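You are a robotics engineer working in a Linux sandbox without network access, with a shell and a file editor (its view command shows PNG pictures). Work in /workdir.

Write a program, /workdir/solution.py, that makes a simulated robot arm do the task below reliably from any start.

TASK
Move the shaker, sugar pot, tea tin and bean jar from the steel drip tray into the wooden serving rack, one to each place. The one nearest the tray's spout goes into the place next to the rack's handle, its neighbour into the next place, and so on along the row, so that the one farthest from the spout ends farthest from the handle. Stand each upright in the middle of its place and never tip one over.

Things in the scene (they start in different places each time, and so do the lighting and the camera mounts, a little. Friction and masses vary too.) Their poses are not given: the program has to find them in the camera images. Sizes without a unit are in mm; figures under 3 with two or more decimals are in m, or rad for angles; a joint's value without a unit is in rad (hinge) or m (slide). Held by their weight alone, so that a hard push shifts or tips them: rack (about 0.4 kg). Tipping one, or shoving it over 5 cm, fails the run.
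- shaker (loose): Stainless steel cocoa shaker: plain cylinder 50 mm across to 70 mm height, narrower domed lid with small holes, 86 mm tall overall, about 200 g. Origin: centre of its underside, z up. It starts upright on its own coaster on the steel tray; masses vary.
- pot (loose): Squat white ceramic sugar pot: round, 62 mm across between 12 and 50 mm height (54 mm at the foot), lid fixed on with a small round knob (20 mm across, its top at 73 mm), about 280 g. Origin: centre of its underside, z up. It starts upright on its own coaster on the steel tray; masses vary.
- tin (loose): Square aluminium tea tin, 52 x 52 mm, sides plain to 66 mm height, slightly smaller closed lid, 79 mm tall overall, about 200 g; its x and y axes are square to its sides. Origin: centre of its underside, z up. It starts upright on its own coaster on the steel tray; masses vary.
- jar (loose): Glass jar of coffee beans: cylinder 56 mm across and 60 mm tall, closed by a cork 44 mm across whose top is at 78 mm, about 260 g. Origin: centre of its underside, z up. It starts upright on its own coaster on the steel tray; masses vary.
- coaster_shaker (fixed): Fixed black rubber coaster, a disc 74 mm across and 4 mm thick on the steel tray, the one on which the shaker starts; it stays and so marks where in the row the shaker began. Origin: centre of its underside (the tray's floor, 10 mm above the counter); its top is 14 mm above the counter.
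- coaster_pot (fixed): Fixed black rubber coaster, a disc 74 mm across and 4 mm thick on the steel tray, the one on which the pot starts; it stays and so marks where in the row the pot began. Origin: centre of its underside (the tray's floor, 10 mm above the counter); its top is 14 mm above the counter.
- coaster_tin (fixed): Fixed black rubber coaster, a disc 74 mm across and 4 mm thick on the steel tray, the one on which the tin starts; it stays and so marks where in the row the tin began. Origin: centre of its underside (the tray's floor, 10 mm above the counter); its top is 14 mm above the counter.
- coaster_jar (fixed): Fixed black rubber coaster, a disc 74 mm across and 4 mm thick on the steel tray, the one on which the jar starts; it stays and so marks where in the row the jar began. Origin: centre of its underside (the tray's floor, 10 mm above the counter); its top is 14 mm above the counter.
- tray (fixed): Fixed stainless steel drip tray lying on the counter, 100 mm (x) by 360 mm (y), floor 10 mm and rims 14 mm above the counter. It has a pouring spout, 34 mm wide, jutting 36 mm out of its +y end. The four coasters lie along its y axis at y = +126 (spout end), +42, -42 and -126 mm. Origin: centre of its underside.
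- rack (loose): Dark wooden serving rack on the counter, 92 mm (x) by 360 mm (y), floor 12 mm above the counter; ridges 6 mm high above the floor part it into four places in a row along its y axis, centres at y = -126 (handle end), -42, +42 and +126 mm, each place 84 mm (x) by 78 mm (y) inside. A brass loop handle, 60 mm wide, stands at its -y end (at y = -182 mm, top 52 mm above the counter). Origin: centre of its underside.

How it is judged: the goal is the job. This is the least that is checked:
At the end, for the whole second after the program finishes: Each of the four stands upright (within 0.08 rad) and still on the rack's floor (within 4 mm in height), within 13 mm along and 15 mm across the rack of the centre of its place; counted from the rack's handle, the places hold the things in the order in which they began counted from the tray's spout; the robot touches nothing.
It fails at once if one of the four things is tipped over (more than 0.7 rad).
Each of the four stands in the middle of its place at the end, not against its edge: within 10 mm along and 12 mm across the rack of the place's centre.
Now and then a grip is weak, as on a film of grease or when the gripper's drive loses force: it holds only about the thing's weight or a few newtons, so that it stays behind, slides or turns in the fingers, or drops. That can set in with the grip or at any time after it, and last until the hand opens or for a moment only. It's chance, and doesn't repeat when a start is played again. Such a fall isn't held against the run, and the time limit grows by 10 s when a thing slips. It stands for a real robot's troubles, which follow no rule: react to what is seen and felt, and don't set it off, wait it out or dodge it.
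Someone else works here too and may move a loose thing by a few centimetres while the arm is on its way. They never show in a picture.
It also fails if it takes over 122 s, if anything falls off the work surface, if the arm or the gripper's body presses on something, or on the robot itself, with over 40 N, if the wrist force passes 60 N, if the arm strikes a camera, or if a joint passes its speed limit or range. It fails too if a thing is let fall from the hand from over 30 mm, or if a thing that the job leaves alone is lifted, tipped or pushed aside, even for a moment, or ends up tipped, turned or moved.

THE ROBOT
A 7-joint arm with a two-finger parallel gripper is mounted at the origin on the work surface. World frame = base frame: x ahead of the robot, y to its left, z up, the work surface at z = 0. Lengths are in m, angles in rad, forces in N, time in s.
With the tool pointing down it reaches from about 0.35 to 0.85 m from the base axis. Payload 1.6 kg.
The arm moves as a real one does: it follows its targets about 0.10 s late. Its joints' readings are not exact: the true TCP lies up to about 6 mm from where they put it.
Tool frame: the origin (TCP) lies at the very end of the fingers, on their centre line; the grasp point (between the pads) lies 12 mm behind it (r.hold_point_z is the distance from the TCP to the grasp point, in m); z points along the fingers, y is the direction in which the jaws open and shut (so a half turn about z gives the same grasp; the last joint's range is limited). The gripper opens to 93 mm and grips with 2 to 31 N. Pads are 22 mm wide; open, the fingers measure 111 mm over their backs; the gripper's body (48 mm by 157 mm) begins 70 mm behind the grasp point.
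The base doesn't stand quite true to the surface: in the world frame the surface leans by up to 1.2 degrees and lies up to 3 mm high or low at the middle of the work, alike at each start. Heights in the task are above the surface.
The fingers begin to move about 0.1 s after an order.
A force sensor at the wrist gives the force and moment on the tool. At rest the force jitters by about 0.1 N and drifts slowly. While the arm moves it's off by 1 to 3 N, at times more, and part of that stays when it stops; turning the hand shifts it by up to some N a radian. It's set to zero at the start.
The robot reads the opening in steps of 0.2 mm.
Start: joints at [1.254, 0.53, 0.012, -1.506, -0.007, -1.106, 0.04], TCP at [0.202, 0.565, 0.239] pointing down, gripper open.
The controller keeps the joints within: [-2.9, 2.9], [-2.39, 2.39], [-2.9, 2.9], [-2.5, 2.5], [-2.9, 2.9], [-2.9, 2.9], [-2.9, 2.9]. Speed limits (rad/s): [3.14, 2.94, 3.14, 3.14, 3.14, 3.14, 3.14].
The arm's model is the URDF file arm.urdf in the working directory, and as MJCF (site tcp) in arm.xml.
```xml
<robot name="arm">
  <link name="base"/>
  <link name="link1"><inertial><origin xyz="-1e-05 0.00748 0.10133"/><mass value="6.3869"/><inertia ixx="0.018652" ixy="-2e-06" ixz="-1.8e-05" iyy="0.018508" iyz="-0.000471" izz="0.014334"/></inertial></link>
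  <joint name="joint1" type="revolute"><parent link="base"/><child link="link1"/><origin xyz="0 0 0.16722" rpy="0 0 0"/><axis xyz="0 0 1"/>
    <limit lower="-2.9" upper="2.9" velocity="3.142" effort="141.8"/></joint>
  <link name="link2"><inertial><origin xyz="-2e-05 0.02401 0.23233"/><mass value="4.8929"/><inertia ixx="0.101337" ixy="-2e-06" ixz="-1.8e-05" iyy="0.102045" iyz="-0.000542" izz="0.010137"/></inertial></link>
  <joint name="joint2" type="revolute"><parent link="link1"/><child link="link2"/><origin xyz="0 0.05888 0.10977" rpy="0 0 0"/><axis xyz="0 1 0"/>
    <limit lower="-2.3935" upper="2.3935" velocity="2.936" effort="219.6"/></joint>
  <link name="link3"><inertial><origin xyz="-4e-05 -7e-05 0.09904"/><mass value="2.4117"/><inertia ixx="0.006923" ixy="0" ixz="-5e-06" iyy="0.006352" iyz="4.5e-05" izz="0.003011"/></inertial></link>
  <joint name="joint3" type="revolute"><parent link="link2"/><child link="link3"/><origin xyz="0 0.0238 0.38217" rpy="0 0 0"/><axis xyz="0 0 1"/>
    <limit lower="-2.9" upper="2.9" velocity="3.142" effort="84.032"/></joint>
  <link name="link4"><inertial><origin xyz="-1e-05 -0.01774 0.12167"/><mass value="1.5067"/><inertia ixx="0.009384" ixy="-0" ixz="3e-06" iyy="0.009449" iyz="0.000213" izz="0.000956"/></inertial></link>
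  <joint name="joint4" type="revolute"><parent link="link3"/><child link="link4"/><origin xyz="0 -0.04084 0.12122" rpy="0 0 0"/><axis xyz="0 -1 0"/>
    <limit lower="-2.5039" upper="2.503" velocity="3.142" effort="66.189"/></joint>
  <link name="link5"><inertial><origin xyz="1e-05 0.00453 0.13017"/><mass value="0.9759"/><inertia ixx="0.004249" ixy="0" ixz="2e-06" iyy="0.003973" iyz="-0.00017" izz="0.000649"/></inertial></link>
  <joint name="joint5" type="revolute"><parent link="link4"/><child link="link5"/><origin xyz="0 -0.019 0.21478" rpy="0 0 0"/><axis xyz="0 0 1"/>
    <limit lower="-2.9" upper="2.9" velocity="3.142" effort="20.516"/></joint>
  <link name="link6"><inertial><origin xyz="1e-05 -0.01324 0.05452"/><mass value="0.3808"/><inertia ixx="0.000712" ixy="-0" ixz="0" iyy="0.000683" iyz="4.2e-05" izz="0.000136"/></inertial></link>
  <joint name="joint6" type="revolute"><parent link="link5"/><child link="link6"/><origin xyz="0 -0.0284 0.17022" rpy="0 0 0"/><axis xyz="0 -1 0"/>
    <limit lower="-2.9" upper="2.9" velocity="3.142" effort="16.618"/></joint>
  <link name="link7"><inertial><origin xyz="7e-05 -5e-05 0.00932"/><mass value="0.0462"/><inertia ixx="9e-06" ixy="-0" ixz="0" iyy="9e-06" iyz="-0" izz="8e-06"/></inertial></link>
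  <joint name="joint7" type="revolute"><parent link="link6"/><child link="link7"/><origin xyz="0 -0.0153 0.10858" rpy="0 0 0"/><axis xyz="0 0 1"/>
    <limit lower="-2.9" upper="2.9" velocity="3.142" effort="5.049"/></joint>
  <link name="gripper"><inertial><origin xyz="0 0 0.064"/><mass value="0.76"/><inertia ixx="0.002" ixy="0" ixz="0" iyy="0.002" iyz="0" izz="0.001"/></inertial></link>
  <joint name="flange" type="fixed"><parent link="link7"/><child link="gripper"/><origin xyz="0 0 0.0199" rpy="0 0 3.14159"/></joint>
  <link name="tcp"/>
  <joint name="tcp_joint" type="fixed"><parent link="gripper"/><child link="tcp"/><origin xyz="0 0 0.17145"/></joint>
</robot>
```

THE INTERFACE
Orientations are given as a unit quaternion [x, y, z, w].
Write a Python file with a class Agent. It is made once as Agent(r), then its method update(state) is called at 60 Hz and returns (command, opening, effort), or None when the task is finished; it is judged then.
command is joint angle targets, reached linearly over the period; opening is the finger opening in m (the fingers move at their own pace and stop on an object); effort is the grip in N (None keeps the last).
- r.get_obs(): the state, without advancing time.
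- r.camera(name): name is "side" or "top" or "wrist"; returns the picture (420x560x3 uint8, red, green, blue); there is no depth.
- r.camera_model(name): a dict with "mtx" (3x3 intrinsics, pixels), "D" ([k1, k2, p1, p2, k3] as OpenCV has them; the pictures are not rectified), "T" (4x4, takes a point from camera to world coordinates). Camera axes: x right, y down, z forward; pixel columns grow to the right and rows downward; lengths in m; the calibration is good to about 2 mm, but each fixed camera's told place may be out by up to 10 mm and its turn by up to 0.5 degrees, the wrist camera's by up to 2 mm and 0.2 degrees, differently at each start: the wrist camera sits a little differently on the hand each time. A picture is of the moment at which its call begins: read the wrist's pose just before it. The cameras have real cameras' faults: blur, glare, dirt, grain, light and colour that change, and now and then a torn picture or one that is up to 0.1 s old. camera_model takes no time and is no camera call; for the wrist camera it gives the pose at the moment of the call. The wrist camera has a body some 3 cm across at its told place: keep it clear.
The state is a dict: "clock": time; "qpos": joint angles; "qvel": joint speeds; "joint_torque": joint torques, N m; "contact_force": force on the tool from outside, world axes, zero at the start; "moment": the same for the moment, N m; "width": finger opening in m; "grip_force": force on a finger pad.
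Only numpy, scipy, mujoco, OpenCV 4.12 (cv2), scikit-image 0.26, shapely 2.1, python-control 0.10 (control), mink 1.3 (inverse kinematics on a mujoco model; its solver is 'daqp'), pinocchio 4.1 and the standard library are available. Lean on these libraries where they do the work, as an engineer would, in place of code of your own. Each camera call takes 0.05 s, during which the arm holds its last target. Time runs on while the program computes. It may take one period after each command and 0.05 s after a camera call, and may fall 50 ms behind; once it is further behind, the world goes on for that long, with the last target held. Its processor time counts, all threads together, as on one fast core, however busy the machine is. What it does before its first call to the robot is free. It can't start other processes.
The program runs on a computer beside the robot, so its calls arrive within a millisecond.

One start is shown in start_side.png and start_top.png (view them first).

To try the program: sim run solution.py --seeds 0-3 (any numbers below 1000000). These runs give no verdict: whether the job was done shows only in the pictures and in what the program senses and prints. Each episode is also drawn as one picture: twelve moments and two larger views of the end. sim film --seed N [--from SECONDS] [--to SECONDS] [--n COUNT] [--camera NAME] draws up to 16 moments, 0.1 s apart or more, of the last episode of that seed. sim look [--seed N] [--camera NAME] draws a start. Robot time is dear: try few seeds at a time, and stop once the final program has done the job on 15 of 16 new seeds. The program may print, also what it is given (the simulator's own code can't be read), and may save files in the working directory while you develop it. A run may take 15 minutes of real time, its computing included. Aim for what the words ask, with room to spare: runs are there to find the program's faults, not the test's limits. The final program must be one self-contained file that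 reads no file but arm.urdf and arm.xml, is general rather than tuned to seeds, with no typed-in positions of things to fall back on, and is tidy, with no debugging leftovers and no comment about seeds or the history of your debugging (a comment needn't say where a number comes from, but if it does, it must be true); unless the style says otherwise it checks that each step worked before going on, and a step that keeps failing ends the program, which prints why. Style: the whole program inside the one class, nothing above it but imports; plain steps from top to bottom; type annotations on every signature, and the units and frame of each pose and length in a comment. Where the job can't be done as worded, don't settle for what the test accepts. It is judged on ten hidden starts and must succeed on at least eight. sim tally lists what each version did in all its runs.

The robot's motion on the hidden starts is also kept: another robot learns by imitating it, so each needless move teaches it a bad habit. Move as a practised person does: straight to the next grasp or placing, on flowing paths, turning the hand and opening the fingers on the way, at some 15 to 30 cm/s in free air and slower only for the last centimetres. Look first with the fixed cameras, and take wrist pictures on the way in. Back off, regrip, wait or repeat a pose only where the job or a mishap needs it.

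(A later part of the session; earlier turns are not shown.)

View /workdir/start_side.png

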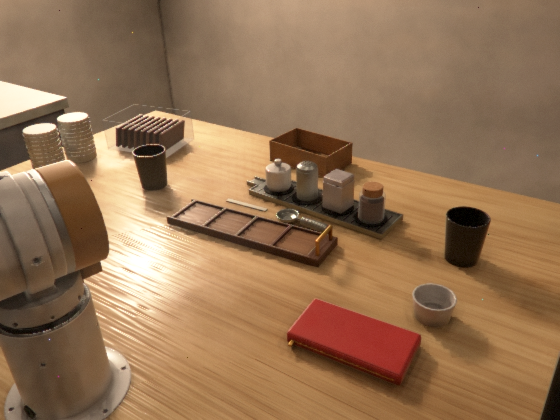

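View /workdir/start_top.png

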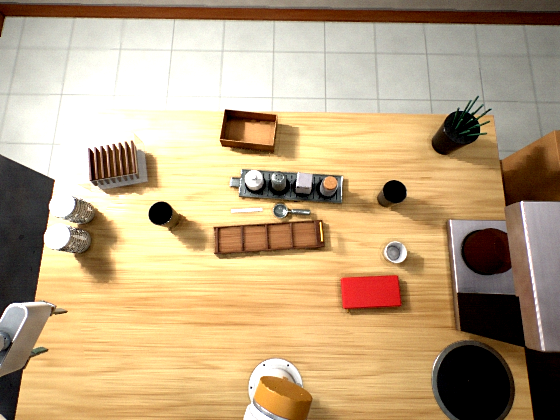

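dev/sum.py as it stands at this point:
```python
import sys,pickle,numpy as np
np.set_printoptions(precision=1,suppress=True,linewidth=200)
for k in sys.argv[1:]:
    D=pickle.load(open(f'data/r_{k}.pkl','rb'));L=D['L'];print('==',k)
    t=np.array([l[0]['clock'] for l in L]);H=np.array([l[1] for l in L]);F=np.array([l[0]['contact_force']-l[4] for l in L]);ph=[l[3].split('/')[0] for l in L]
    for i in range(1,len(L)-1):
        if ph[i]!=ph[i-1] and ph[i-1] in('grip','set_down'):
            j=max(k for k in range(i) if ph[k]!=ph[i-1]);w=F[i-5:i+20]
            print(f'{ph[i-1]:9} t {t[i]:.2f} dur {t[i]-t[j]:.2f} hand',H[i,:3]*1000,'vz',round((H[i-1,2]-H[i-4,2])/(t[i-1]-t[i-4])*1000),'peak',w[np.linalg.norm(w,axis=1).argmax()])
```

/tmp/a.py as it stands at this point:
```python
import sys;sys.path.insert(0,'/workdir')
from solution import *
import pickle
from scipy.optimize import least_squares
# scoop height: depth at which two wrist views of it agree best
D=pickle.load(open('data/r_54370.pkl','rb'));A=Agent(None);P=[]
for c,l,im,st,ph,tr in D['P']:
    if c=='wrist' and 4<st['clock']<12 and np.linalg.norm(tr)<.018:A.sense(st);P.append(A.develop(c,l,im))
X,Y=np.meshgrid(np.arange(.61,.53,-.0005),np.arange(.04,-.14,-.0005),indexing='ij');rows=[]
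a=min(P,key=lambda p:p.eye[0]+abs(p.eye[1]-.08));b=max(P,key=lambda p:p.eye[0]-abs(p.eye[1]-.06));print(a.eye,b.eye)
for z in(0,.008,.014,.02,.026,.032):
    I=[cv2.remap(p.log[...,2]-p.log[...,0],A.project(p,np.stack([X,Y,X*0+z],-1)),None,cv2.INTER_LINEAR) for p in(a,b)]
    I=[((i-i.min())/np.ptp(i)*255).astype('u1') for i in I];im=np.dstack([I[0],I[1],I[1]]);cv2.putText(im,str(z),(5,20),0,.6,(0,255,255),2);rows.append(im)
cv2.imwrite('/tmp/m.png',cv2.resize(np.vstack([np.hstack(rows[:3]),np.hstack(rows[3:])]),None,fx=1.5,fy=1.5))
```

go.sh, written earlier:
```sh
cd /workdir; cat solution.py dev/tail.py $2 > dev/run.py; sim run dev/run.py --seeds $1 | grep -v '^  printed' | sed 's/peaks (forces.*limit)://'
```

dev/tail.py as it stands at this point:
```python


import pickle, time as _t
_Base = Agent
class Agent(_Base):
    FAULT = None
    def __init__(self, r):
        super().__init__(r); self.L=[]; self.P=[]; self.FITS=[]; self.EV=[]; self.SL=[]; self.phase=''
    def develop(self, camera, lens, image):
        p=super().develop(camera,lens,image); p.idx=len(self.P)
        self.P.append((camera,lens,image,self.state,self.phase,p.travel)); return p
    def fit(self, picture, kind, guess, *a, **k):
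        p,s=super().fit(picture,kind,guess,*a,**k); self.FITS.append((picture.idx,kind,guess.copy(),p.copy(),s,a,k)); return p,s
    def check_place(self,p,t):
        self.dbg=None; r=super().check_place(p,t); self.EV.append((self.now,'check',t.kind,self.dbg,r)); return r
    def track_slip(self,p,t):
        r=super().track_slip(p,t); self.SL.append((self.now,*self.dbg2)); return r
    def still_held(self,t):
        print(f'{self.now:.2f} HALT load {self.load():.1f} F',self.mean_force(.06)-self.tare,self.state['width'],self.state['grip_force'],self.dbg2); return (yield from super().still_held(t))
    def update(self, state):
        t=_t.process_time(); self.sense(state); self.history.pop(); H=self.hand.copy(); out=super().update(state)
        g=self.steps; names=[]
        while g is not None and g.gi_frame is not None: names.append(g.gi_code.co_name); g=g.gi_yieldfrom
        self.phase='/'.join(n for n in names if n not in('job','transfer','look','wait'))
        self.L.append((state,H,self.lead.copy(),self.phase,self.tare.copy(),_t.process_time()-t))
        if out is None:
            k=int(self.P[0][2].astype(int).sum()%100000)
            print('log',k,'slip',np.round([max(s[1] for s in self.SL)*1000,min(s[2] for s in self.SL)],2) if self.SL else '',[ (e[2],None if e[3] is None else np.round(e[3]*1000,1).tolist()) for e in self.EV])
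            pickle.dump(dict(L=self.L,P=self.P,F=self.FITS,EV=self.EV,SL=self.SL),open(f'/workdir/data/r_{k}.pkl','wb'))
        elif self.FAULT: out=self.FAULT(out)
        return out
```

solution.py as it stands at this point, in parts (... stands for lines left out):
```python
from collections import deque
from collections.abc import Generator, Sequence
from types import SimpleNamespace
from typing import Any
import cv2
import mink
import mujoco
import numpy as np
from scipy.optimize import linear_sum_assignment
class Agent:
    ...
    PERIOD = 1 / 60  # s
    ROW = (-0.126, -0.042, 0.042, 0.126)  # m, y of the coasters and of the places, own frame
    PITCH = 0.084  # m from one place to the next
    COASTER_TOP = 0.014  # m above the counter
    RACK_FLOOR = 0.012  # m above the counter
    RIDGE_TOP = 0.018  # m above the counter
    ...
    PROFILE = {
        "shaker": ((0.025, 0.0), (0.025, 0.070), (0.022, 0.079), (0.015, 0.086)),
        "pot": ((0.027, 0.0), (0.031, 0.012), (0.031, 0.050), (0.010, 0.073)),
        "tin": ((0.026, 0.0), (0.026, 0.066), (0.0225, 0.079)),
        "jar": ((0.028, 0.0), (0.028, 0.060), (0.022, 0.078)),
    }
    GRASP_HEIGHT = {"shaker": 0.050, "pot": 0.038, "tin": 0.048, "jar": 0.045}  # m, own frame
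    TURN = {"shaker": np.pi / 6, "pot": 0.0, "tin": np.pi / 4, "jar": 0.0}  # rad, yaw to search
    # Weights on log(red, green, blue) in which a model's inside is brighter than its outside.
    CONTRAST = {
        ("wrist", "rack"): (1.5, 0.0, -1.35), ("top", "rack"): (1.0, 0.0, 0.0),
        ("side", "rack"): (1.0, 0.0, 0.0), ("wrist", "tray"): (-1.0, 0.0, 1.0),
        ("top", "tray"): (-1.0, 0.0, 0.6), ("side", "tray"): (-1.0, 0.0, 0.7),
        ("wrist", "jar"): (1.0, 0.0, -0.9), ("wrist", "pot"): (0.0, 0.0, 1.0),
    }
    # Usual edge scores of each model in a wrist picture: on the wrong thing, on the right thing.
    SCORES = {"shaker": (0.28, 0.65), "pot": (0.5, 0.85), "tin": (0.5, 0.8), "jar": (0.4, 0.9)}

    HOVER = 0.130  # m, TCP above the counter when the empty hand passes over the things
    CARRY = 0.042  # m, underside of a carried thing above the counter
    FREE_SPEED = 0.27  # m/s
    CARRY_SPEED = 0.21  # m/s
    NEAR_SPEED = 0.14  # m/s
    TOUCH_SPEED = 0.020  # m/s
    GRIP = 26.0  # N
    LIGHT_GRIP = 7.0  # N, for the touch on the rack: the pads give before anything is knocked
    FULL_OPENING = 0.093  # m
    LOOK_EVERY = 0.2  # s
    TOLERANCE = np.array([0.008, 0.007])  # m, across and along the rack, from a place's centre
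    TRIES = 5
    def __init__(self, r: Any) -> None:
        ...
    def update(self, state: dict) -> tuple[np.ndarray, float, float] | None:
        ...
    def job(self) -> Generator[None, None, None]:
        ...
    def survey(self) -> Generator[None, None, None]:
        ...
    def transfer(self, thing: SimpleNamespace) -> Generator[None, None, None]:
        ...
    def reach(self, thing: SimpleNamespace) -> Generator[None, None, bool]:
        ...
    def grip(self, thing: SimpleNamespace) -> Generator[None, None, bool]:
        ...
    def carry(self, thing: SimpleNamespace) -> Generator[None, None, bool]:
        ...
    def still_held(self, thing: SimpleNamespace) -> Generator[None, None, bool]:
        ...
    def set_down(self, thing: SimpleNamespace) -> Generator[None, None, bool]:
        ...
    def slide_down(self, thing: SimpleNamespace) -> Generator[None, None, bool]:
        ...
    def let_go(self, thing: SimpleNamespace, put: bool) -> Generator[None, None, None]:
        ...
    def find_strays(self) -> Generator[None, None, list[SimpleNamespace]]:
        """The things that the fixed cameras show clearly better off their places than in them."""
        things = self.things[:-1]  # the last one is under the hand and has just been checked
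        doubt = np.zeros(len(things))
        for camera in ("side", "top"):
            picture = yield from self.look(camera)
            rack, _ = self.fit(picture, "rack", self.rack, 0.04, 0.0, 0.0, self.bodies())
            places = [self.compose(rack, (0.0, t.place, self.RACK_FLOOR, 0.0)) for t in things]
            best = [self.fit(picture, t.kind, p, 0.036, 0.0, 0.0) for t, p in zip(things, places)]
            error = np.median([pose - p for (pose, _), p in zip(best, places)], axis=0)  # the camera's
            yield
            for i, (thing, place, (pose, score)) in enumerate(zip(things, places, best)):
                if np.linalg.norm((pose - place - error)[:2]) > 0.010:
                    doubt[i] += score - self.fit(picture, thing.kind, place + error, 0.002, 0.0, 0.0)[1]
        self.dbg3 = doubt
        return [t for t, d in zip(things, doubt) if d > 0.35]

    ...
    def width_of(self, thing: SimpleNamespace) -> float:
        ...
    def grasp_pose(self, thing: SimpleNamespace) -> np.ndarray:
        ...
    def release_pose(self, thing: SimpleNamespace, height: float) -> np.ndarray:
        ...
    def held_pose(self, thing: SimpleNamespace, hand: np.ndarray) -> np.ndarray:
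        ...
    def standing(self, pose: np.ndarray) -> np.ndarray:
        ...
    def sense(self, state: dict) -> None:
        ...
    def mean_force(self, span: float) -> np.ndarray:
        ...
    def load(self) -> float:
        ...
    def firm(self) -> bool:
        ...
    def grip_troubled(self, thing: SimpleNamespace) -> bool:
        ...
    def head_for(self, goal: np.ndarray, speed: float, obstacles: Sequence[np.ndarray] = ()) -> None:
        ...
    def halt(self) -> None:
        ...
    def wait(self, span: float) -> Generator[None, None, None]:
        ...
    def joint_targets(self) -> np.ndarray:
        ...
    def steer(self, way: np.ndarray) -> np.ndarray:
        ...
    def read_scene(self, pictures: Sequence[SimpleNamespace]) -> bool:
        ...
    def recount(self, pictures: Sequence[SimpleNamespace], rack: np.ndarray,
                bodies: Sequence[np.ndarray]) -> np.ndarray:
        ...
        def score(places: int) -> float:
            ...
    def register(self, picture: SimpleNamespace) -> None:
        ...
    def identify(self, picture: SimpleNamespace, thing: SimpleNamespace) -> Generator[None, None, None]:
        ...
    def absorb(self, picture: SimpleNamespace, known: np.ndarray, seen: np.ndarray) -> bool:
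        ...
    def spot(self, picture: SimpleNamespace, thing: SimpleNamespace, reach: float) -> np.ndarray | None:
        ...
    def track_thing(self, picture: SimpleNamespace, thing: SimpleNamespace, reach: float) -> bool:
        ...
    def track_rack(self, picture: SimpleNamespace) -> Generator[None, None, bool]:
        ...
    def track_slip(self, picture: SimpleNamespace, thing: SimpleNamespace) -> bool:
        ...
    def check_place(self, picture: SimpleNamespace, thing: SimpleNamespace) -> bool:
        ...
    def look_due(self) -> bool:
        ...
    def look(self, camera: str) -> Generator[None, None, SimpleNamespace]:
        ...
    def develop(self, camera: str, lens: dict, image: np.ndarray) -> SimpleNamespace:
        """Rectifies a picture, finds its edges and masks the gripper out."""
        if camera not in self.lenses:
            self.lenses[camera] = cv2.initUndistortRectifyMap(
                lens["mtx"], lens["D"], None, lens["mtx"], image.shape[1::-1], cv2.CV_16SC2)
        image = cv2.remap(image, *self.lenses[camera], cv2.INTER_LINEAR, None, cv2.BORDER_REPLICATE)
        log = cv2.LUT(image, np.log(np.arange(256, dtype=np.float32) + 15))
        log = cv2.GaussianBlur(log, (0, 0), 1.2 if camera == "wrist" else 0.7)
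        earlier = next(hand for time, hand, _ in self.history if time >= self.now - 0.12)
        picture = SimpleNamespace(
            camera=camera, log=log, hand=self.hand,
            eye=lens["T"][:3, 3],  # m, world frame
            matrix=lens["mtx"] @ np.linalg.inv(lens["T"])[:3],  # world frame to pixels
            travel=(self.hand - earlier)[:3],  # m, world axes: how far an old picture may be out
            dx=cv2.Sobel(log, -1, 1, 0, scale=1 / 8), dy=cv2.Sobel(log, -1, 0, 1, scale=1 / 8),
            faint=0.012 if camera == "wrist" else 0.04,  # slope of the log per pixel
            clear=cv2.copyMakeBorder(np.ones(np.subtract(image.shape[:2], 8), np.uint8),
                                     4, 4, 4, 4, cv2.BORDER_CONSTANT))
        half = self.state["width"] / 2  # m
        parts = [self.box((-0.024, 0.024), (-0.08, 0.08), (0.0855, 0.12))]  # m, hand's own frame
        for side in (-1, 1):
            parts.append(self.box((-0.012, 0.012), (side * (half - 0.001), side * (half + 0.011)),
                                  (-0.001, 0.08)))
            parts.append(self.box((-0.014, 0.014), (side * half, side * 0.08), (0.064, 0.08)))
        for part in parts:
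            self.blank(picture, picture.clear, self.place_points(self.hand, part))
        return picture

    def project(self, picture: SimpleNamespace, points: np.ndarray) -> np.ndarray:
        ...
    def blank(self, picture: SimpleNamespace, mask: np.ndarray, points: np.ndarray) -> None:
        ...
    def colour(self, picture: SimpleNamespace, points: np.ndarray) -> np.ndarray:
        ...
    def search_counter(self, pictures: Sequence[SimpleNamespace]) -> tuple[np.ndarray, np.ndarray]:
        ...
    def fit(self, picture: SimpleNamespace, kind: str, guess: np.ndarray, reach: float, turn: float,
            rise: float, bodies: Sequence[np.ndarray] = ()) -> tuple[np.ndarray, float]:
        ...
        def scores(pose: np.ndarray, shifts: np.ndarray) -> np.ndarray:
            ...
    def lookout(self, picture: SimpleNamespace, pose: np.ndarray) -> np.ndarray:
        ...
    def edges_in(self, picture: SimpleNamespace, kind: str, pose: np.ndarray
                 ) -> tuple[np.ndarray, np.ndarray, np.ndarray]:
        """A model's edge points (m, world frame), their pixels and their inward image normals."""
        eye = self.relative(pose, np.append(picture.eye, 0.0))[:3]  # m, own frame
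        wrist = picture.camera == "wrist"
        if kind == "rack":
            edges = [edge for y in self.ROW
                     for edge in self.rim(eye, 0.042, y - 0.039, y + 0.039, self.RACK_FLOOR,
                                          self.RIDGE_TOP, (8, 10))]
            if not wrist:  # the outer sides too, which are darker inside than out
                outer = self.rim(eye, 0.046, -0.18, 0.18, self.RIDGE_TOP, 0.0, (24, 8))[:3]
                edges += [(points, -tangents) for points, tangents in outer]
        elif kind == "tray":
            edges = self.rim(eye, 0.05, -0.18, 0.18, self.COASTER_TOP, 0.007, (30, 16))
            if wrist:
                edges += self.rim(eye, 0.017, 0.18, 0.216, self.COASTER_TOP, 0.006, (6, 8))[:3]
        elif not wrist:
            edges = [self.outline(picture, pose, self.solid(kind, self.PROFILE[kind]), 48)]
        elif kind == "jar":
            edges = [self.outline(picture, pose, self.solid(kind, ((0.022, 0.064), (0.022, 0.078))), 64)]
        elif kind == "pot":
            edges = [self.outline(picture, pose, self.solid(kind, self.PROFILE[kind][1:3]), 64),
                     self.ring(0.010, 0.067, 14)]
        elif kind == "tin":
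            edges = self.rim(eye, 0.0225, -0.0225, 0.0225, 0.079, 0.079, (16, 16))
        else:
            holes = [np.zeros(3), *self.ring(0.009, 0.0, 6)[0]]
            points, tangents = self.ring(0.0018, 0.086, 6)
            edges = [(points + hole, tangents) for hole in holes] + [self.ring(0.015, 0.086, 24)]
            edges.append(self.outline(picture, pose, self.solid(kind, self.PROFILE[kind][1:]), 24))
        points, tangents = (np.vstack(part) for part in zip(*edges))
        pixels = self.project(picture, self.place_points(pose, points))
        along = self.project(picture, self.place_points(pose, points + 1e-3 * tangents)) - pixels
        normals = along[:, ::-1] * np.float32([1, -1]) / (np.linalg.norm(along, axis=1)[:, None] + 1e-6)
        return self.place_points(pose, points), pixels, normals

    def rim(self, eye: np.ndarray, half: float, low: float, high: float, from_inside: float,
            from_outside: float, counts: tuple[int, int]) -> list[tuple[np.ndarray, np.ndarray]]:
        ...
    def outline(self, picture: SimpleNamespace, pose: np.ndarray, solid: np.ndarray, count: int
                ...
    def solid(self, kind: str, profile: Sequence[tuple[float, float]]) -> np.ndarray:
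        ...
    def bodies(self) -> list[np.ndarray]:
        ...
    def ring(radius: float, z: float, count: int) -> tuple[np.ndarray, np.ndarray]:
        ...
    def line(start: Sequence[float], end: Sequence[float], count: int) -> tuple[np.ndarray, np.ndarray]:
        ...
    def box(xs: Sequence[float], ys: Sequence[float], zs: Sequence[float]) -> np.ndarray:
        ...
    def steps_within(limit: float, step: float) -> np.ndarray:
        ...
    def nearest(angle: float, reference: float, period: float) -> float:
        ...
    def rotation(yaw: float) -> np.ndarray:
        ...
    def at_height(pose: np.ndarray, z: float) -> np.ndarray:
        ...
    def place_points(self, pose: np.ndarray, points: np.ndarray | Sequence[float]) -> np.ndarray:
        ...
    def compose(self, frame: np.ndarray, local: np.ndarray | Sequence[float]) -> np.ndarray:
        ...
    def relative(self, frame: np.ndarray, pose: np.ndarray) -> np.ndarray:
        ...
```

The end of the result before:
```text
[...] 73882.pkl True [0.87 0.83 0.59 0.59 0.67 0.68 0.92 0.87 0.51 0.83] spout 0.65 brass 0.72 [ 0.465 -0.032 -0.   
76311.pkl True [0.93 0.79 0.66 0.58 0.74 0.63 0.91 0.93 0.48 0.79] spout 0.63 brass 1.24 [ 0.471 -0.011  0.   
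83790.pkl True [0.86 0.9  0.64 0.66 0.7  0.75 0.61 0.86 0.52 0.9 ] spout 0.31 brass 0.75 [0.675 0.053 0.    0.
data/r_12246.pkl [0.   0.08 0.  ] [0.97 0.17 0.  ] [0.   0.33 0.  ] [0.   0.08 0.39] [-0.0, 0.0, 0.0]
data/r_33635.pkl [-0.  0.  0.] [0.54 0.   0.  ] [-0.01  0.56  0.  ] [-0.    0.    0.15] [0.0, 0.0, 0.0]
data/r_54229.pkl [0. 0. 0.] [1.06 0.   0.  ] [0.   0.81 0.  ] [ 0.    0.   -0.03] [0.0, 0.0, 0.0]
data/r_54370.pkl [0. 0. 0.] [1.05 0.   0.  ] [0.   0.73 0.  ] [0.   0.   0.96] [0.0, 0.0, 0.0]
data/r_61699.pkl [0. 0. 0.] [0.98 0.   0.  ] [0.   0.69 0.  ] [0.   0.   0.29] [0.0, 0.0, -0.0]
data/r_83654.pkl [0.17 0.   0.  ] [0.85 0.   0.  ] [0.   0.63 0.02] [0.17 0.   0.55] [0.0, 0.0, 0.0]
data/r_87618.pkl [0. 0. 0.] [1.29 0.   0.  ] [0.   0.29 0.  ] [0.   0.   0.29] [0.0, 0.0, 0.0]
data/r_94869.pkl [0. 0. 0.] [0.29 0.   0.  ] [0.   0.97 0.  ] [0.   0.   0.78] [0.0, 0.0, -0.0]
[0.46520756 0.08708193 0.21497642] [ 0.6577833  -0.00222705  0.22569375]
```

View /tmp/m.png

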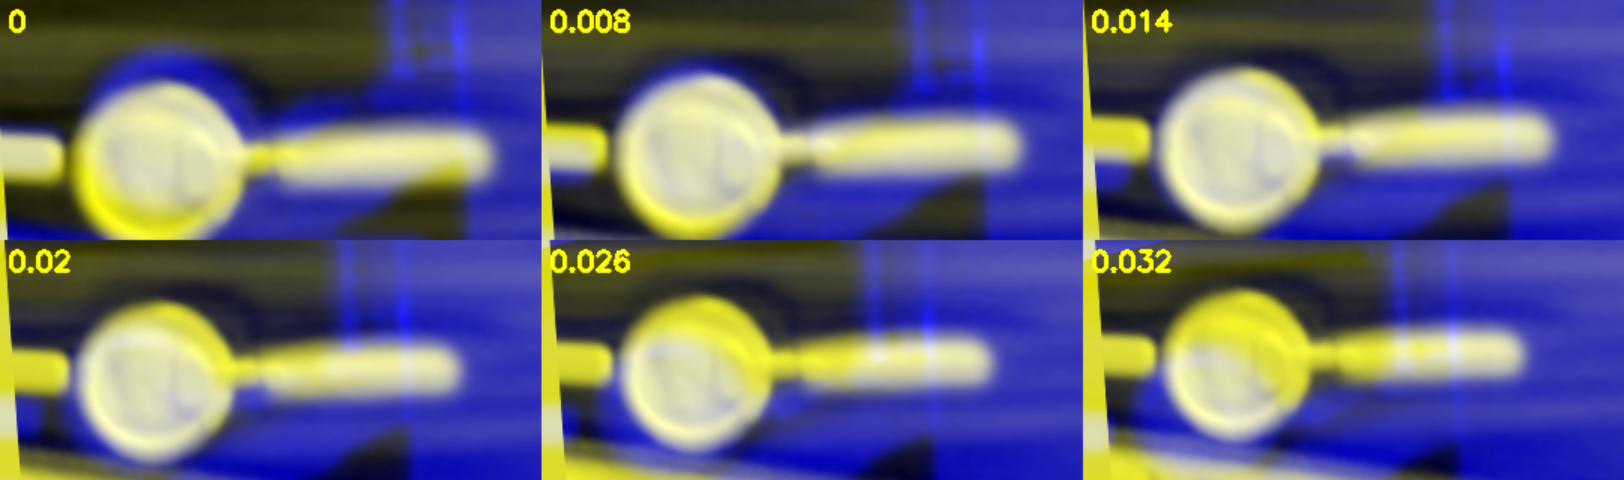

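```bash
cd /workdir; sed -i 's/if d > 0.35\]/if d > 0.28]/; s/CARRY = 0.042/CARRY = 0.040/' solution.py; sed -i "s/print('log',k,/print('log',k,'doubt',np.round(getattr(self,'dbg3',0),2),/" dev/tail.py; sh dev/go.sh 24-31 | grep -v drawn
```

```text
seed 24: ran (24.21 s, 0.36 s of it while the program computed)
   {'wrist_N': 10.46, 'joint_speed': 0.29}; upsets: ['rack was moved 35 mm at 2.9 s']
    Done: tin, jar, pot, shaker, counted from the handle.
    log 80353 doubt [0. 0. 0.] slip [0.   0.95] [('tin', [-2.4, -4.8]), ('jar', [-3.3, -3.7]), ('pot', [-2.4, -0.6]), ('shaker', [-1.6, -0.6])]
seed 25: ran (24.13 s, 0.35 s of it while the program computed)
   {'wrist_N': 12.35, 'joint_speed': 0.29}
    Done: tin, pot, shaker, jar, counted from the handle.
    log 61360 doubt [ 0.    0.   -0.06] slip [0.   0.92] [('tin', [3.2, 1.0]), ('pot', [-0.4, 0.5]), ('shaker', [0.8, 1.8]), ('jar', [-2.0, 1.3])]
seed 26: ran (23.42 s, 0.29 s of it while the program computed)
   {'wrist_N': 11.62, 'joint_speed': 0.29}
    Done: jar, shaker, tin, pot, counted from the handle.
    log 79372 doubt [0. 0. 0.] slip [0.   0.93] [('jar', [0.9, -0.6]), ('shaker', [0.8, -0.1]), ('tin', [1.3, 0.4]), ('pot', [-0.3, 1.9])]
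seed 27: ran (23.9 s, 0.35 s of it while the program computed)
   {'wrist_N': 13.51, 'joint_speed': 0.3}; upsets: ['rack was moved 32 mm at 3.4 s']
    Done: pot, shaker, tin, jar, counted from the handle.
    log 31580 doubt [0. 0. 0.] slip [0.   0.93] [('pot', [0.3, -3.3]), ('shaker', [0.9, -1.1]), ('tin', [1.3, -0.1]), ('jar', [1.3, -0.4])]
seed 28: ran (23.55 s, 0.32 s of it while the program computed)
   {'wrist_N': 11.45, 'joint_speed': 0.28}
    Done: tin, jar, pot, shaker, counted from the handle.
    log 59146 doubt [0. 0. 0.] slip [0.   0.92] [('tin', [1.8, -2.4]), ('jar', [0.9, -0.1]), ('pot', [-0.2, 0.7]), ('shaker', None), ('shaker', [-0.5, 2.6])]
seed 29: ran (23.42 s, 0.28 s of it while the program computed)
   {'wrist_N': 10.23, 'joint_speed': 0.29}
    Done: shaker, tin, jar, pot, counted from the handle.
    log 1651 doubt [0. 0. 0.] slip [0.  0.8] [('shaker', [2.4, -2.6]), ('tin', [1.4, -4.9]), ('jar', [3.3, 0.8]), ('pot', [-1.1, 1.8])]
seed 30: ran (23.79 s, 0.21 s of it while the program computed)
   {'wrist_N': 11.74, 'joint_speed': 0.3}
    Done: pot, tin, shaker, jar, counted from the handle.
    log 73695 doubt [0. 0. 0.] slip [0.   0.85] [('pot', [1.5, -0.7]), ('tin', [-0.7, -1.4]), ('shaker', [0.4, 3.6]), ('jar', [0.6, 3.8])]
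seed 31: ran (23.18 s, 0.25 s of it while the program computed)
   {'wrist_N': 12.06, 'joint_speed': 0.29}; upsets: ['rack was moved 18 mm at 3.5 s']
    Done: jar, tin, pot, shaker, counted from the handle.
    log 28648 doubt [0. 0. 0.] slip [0.   0.93] [('jar', None), ('jar', [2.8, -4.3]), ('tin', [2.5, -7.2]), ('tin', [-6.2, -9.0]), ('tin', [-1.1, -6.2]), ('pot', [-5.2, -9.4]), ('pot', [-2.3, -5.1]), ('pot', [1.4, -0.4]), ('shaker', [5.3, -1.7]), ('shaker', [1.9, 1.1])]
8 run
```

```bash
cd /workdir; python dev/sum.py 28648 80353 | grep -v ^grip; python dev/show.py 28648 5 17 | grep -E "set_down|let_go" | cut -c1-150; python dev/show.py 28648 8.5 16.5 >/dev/null
```

View /tmp/m1.png

```text
== 28648
set_down  t 6.56 dur 0.67 hand [ 460.3 -162.4   48.2] vz -30 peak [-2.   1.8 14.3]
set_down  t 11.12 dur 0.82 hand [469.6 -81.   53. ] vz -5 peak [-2.3  0.7 12.5]
set_down  t 15.61 dur 0.93 hand [479.6   3.8  42.1] vz -14 peak [-1.2  1.5 14.5]
set_down  t 20.89 dur 0.77 hand [488.   87.7  55.5] vz -7 peak [-0.1 -0.1 -2.8]
== 80353
set_down  t 6.67 dur 0.70 hand [ 415.1 -153.2   52. ] vz -36 peak [-0.9  1.2 12.2]
set_down  t 11.77 dur 0.67 hand [423.5 -70.4  48.4] vz -30 peak [-2.3  0.3 13.6]
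set_down  t 16.43 dur 0.78 hand [436.1  13.7  41.5] vz -7 peak [-0.9  1.8  8.8]
set_down  t 21.95 dur 0.95 hand [447.5  96.8  54.1] vz -16 peak [-1.5  1.2 13.2]
19 6.04 set_down   wrist rack   0.68 [ 473.3  -38.7    2.1 -104.9] d [-0.6 -2.5  0.2 -6.6] trav [-12.2 -20.3   0. ] 
20 6.26 set_down   wrist rack   0.64 [ 474.6  -37.6    5.4 -110.8] d [ 1.1  0.3  3.4 -8.6] trav [ -5.6 -10.4  -4.9] 
21 7.22 let_go     wrist jar    0.49 [ 461.9 -162.9   14.3  -92.7] d [ 1.6 -0.5 -0.5 -0. ] trav [ 3.7  0.3 31.4] ('hand', array([   -1.6,    -0.4,   -
22 7.29 let_go     wrist jar    0.56 [ 466.3 -162.1   16.   -92.7] d [ 6.   0.3  1.2 -0. ] trav [ 8.1  3.8 27.6] ('hand', array([   -4.2,     0.8,  -1
22 7.29 let_go     wrist rack   0.53 [ 481.8  -32.8    3.2 -141.3] d [  7.6   5.    0.4 -33.9] trav [ 8.1  3.8 27.6] 
34 10.53 set_down   wrist rack   0.63 [473.3 -38.2   3.9 -94.1] d [-0.3  0.4  1.  -2.2] trav [-20.7  -8.2   0.1] 
35 10.76 set_down   wrist rack   0.59 [474.9 -38.1   5.3 -94.5] d [ 1.6  0.1  2.2 -1.3] trav [-1.9 -1.9 -6.8] 
36 11.78 let_go     wrist tin    0.83 [472.5 -86.5  11.9 -95.4] d [ 2.8 -6.2 -3.3 -2.3] trav [ 4.  -0.5 31. ] ('hand', array([   -5.3,    -1.7,  -100.
36 11.78 let_go     wrist rack   0.56 [474.7 -37.2   4.7 -96.4] d [ 1.3  1.   1.6 -3.2] trav [ 4.  -0.5 31. ] 
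37 11.84 let_go     wrist tin    0.88 [477.1 -86.7  29.7 -97.1] d [ 7.4 -6.4 14.6 -4. ] trav [ 9.6 -1.3 28. ] ('hand', array([   -4.8,     0.8,   -97.
37 11.84 let_go     wrist rack   0.32 [488.  -36.5   3.5 -95.1] d [14.7  1.8  0.4 -1.9] trav [ 9.6 -1.3 28. ] 
38 11.91 let_go     wrist tin    0.91 [ 469.   -85.7   14.2 -112. ] d [ -0.7  -5.5  -1.  -19. ] trav [14.  -1.7 12. ] ('hand', array([   -4.1,    20.7
38 11.91 let_go     wrist rack   0.64 [ 475.3  -37.9    4.4 -108. ] d [  1.9   0.4   1.2 -14.8] trav [14.  -1.7 12. ] 
50 14.91 set_down   wrist rack   0.65 [475.4 -38.3   4.4 -86.9] d [ 0.  -0.2  0.9 -2.6] trav [-20.8   9.7  -0.1] 
51 15.14 set_down   wrist rack   0.67 [ 473.7  -37.3    2.4 -109.5] d [ -1.7   0.9  -1.4 -23.7] trav [-3.6  2.1 -7.2] 
52 16.31 let_go     wrist pot    0.84 [482.   -4.4  22.  -87.2] d [ 2.3 -8.4  6.6 -0. ] trav [ 3.5 -1.2 31.5] ('hand', array([   -6.9,    -0.9,   -93.
52 16.31 let_go     wrist rack   0.39 [484.1 -37.3   4.7 -95. ] d [9.9 0.2 1.2 5.1] trav [ 3.5 -1.2 31.5] 
53 16.38 let_go     wrist pot    0.92 [487.   -4.1  25.8 -87.2] d [ 7.3 -8.1 10.4 -0. ] trav [ 6.9 -5.3 26.3] ('hand', array([   -2.2,    -0.5,  -103.
53 16.38 let_go     wrist rack   0.34 [485.8 -41.    3.9 -93.3] d [11.6 -3.5  0.5  6.8] trav [ 6.9 -5.3 26.3] 
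54 16.44 let_go     wrist pot    0.90 [480.    1.6  13.6 -87.2] d [ 0.3 -2.4 -1.9 -0. ] trav [ 9.8 -8.8 10.4] ('hand', array([    9.6,    15.7,  -123.
54 16.44 let_go     wrist rack   0.58 [ 474.4  -39.7    4.1 -100.6] d [ 0.2 -2.1  0.7 -0.6] trav [ 9.8 -8.8 10.4]
```

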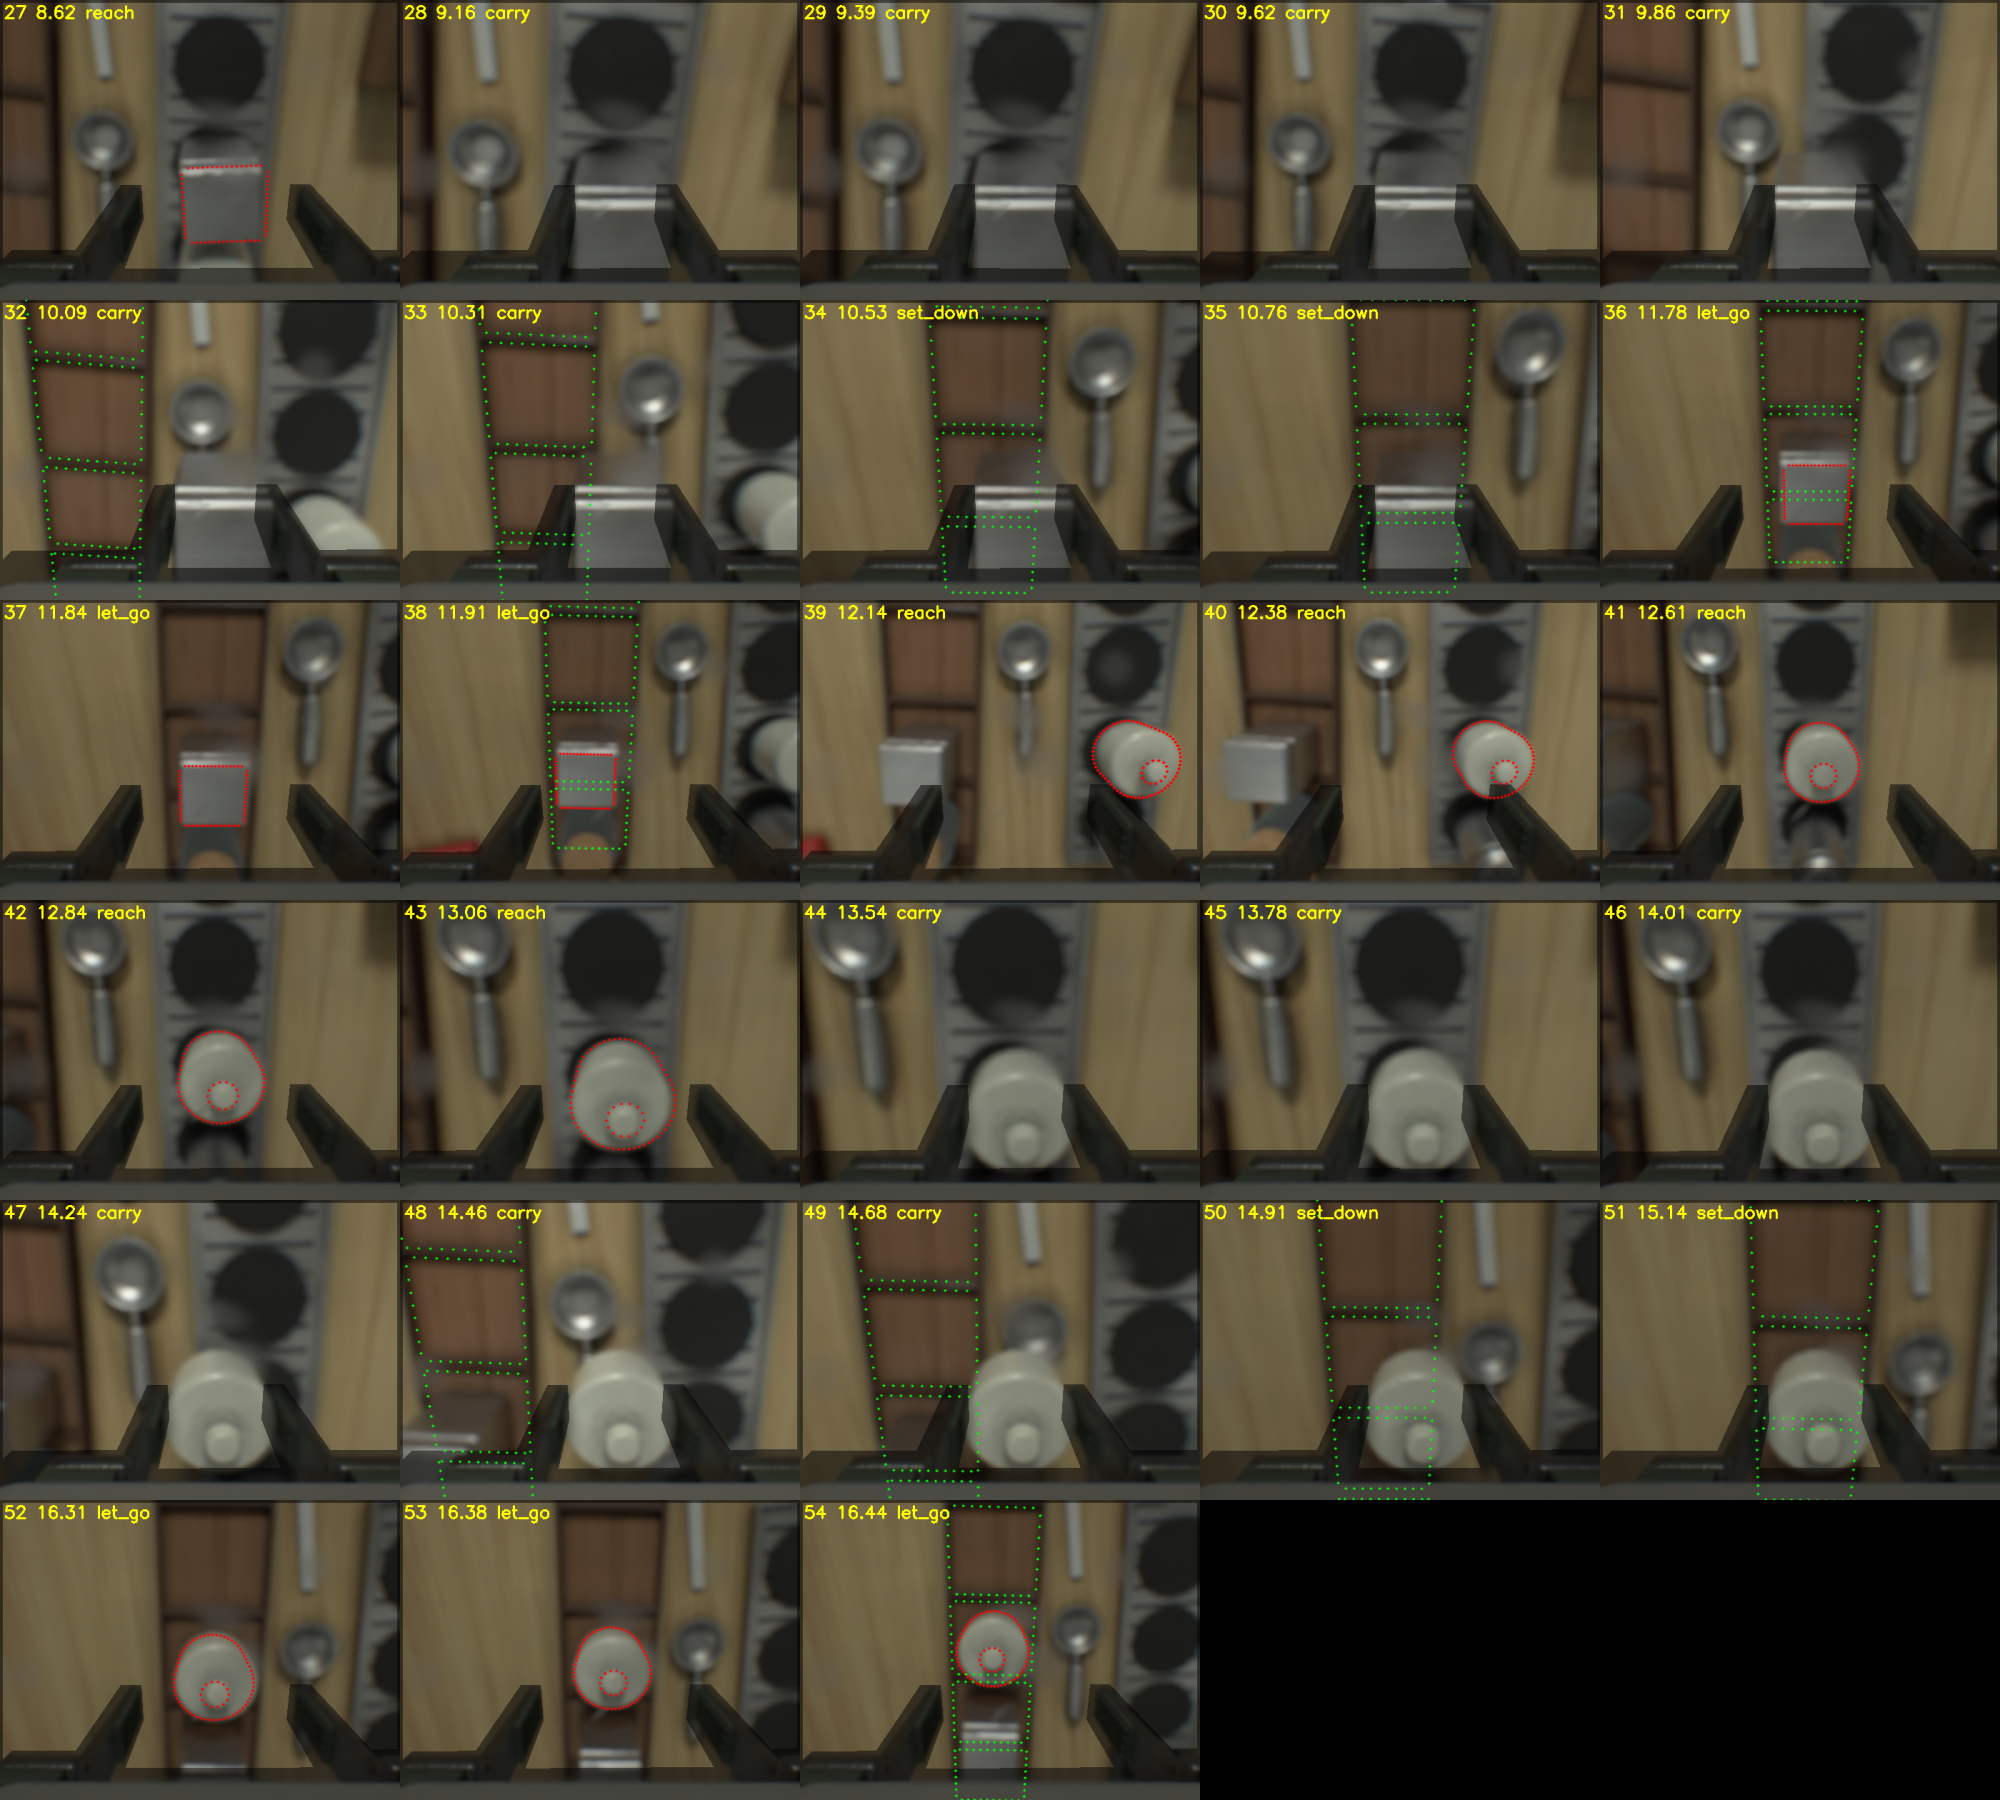

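```bash
cd /workdir; cat > /tmp/a.py <<'E'
import sys;sys.path.insert(0,'/workdir')
import numpy as np,pickle,glob
np.set_printoptions(precision=2,suppress=True,linewidth=200)
src=open('solution.py').read()
def mk(*reps):
    s=src
    for a,b in reps:
        assert a in s,a;s=s.replace(a,b)
    g={};exec(s,g);return g['Agent'](None)
logs=[pickle.load(open(f,'rb')) for f in sorted(glob.glob('data/r_*'))]
def pic(A,D,i):
    c,l,im,st,*_=D['P'][i];A.history.clear();A.sense(st);return A.develop(c,l,im)
old="edges = self.rim(eye, 0.0225, -0.0225, 0.0225, 0.079, 0.079, (16, 16))"
def var(h,z,lines):
    return old,f'''edges = []
            for k in range(4):
                turn = self.rotation(k*np.pi/2); facing=(eye@turn)[0]>0.04
                for x,z in ({lines} if facing else [({h},{z})]):
                    edges.append(self.line(turn@(x,-.021,z),turn@(x,.021,z),16 if not facing else 16 if len({lines})==1 else 10))'''
def tin(*reps):
    A=mk(*reps);sd=[];sc=[];out=[]
    for D in logs:
        F=[f for f in D['F'] if f[1]=='tin' and f[4]>.6 and D['P'][f[0]][4].startswith('reach') and np.linalg.norm(D['P'][f[0]][5][:2])<.03]
        if not F:continue
        g=F[-1][2];F={f[0]:f for f in F if np.linalg.norm(f[3][:2]-g[:2])<.007};R=[]
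        for i in F:
            p,s=A.fit(pic(A,D,i),'tin',g,.012,.2,.001);R.append(p[:2]);sc.append(s)
        if len(R)>1:sd.append(np.array(R)-np.mean(R,0))
    e=np.vstack(sd)*1000;print(reps[-1][1][-260:-130].strip()[-70:] if reps else 'now','std',e.std(0),'max',abs(e).max(0),'score',np.percentile(sc,[5,50]))
tin()
for h,z in((.0225,.079),(.0235,.078)):
  for L in ([(.0225,.079)],[(.0235,.078),(.026,.066)],[(.020,.079),(.0235,.076)],[(.020,.079),(.0235,.076),(.026,.066)],[(.020,.079),(.0235,.076),(.026,.066),(.026,.060)]):
    print(h,L,end=' ');tin(var(h,z,L))
def rack(*reps):
    A=mk(*reps);T=[];Fa=[]
    for D in logs:
        for f in [f for f in D['F'] if f[1]=='rack' and D['P'][f[0]][0]=='wrist' and D['P'][f[0]][4]=='set_down']:
            p=pic(A,D,f[0]);b=f[5][3];T.append(A.fit(p,'rack',f[3],.01,.033,.004,b)[1]);Fa.append(A.fit(p,'rack',A.compose(f[3],(.04,.04,0,0)),.02,.033,.004,b)[1])
    print([b for _,b in reps],'true',np.percentile(T,[0,5,50]),'false',np.percentile(Fa,[50,95,100]))
rack();rack(('float32) + 15','float32) + 6'));rack(('(1.5, 0.0, -1.35)','(2.2, 0.0, -2.0)'));rack(('(1.5, 0.0, -1.35)','(1.5, 0.0, -1.2)'));rack(('(1.5, 0.0, -1.35)','(2.0, -0.8, -0.95)'));rack(('(1.5, 0.0, -1.35)','(2.0, 0.0, -1.65)'))
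E
python /tmp/a.py
```

```text
now std [0.51 0.92] max [1.53 3.11] score [0.64 0.85]
0.0225 [(0.0225, 0.079)]        for x,z in ([(0.0225, 0.079)] if facing else [(0.0225,0.079)]): std [0.47 0.92] max [1.54 3.11] score [0.65 0.85]
0.0225 [(0.0235, 0.078), (0.026, 0.066)] 6, 0.066)] if facing else [(0.0225,0.079)]):
                    edges std [0.73 1.44] max [3.17 3.08] score [0.58 0.81]
0.0225 [(0.02, 0.079), (0.0235, 0.076)] 35, 0.076)] if facing else [(0.0225,0.079)]):
                    edge std [0.49 0.47] max [1.61 1.78] score [0.59 0.8 ]
0.0225 [(0.02, 0.079), (0.0235, 0.076), (0.026, 0.066)] acing else [(0.0225,0.079)]):
                    edges.append(self.li std [0.55 0.72] max [1.54 2.79] score [0.58 0.82]
0.0225 [(0.02, 0.079), (0.0235, 0.076), (0.026, 0.066), (0.026, 0.06)] 0225,0.079)]):
                    edges.append(self.line(turn@(x,-.02 std [0.71 0.69] max [2.82 2.62] score [0.57 0.78]
0.0235 [(0.0225, 0.079)]        for x,z in ([(0.0225, 0.079)] if facing else [(0.0235,0.078)]): std [0.55 1.14] max [1.42 3.35] score [0.64 0.8 ]
0.0235 [(0.0235, 0.078), (0.026, 0.066)] 6, 0.066)] if facing else [(0.0235,0.078)]):
                    edges std [0.76 1.38] max [2.83 3.14] score [0.64 0.76]
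0.0235 [(0.02, 0.079), (0.0235, 0.076)] 35, 0.076)] if facing else [(0.0235,0.078)]):
                    edge std [0.75 0.59] max [2.99 2.43] score [0.62 0.78]
0.0235 [(0.02, 0.079), (0.0235, 0.076), (0.026, 0.066)] acing else [(0.0235,0.078)]):
                    edges.append(self.li std [0.58 0.65] max [1.53 3.  ] score [0.63 0.79]
0.0235 [(0.02, 0.079), (0.0235, 0.076), (0.026, 0.066), (0.026, 0.06)] 0235,0.078)]):
                    edges.append(self.line(turn@(x,-.02 std [0.8  0.57] max [3.14 1.58] score [0.6  0.75]
[] true [0.58 0.67 0.88] false [0.15 0.25 0.37]
['float32) + 6'] true [0.57 0.72 0.89] false [0.15 0.25 0.38]
['(2.2, 0.0, -2.0)'] true [0.67 0.72 0.93] false [0.17 0.28 0.39]
['(1.5, 0.0, -1.2)'] true [0.61 0.7  0.88] false [0.14 0.25 0.36]
['(2.0, -0.8, -0.95)'] true [0.66 0.69 0.88] false [0.14 0.26 0.38]
['(2.0, 0.0, -1.65)'] true [0.63 0.77 0.92] false [0.16 0.27 0.38]
```

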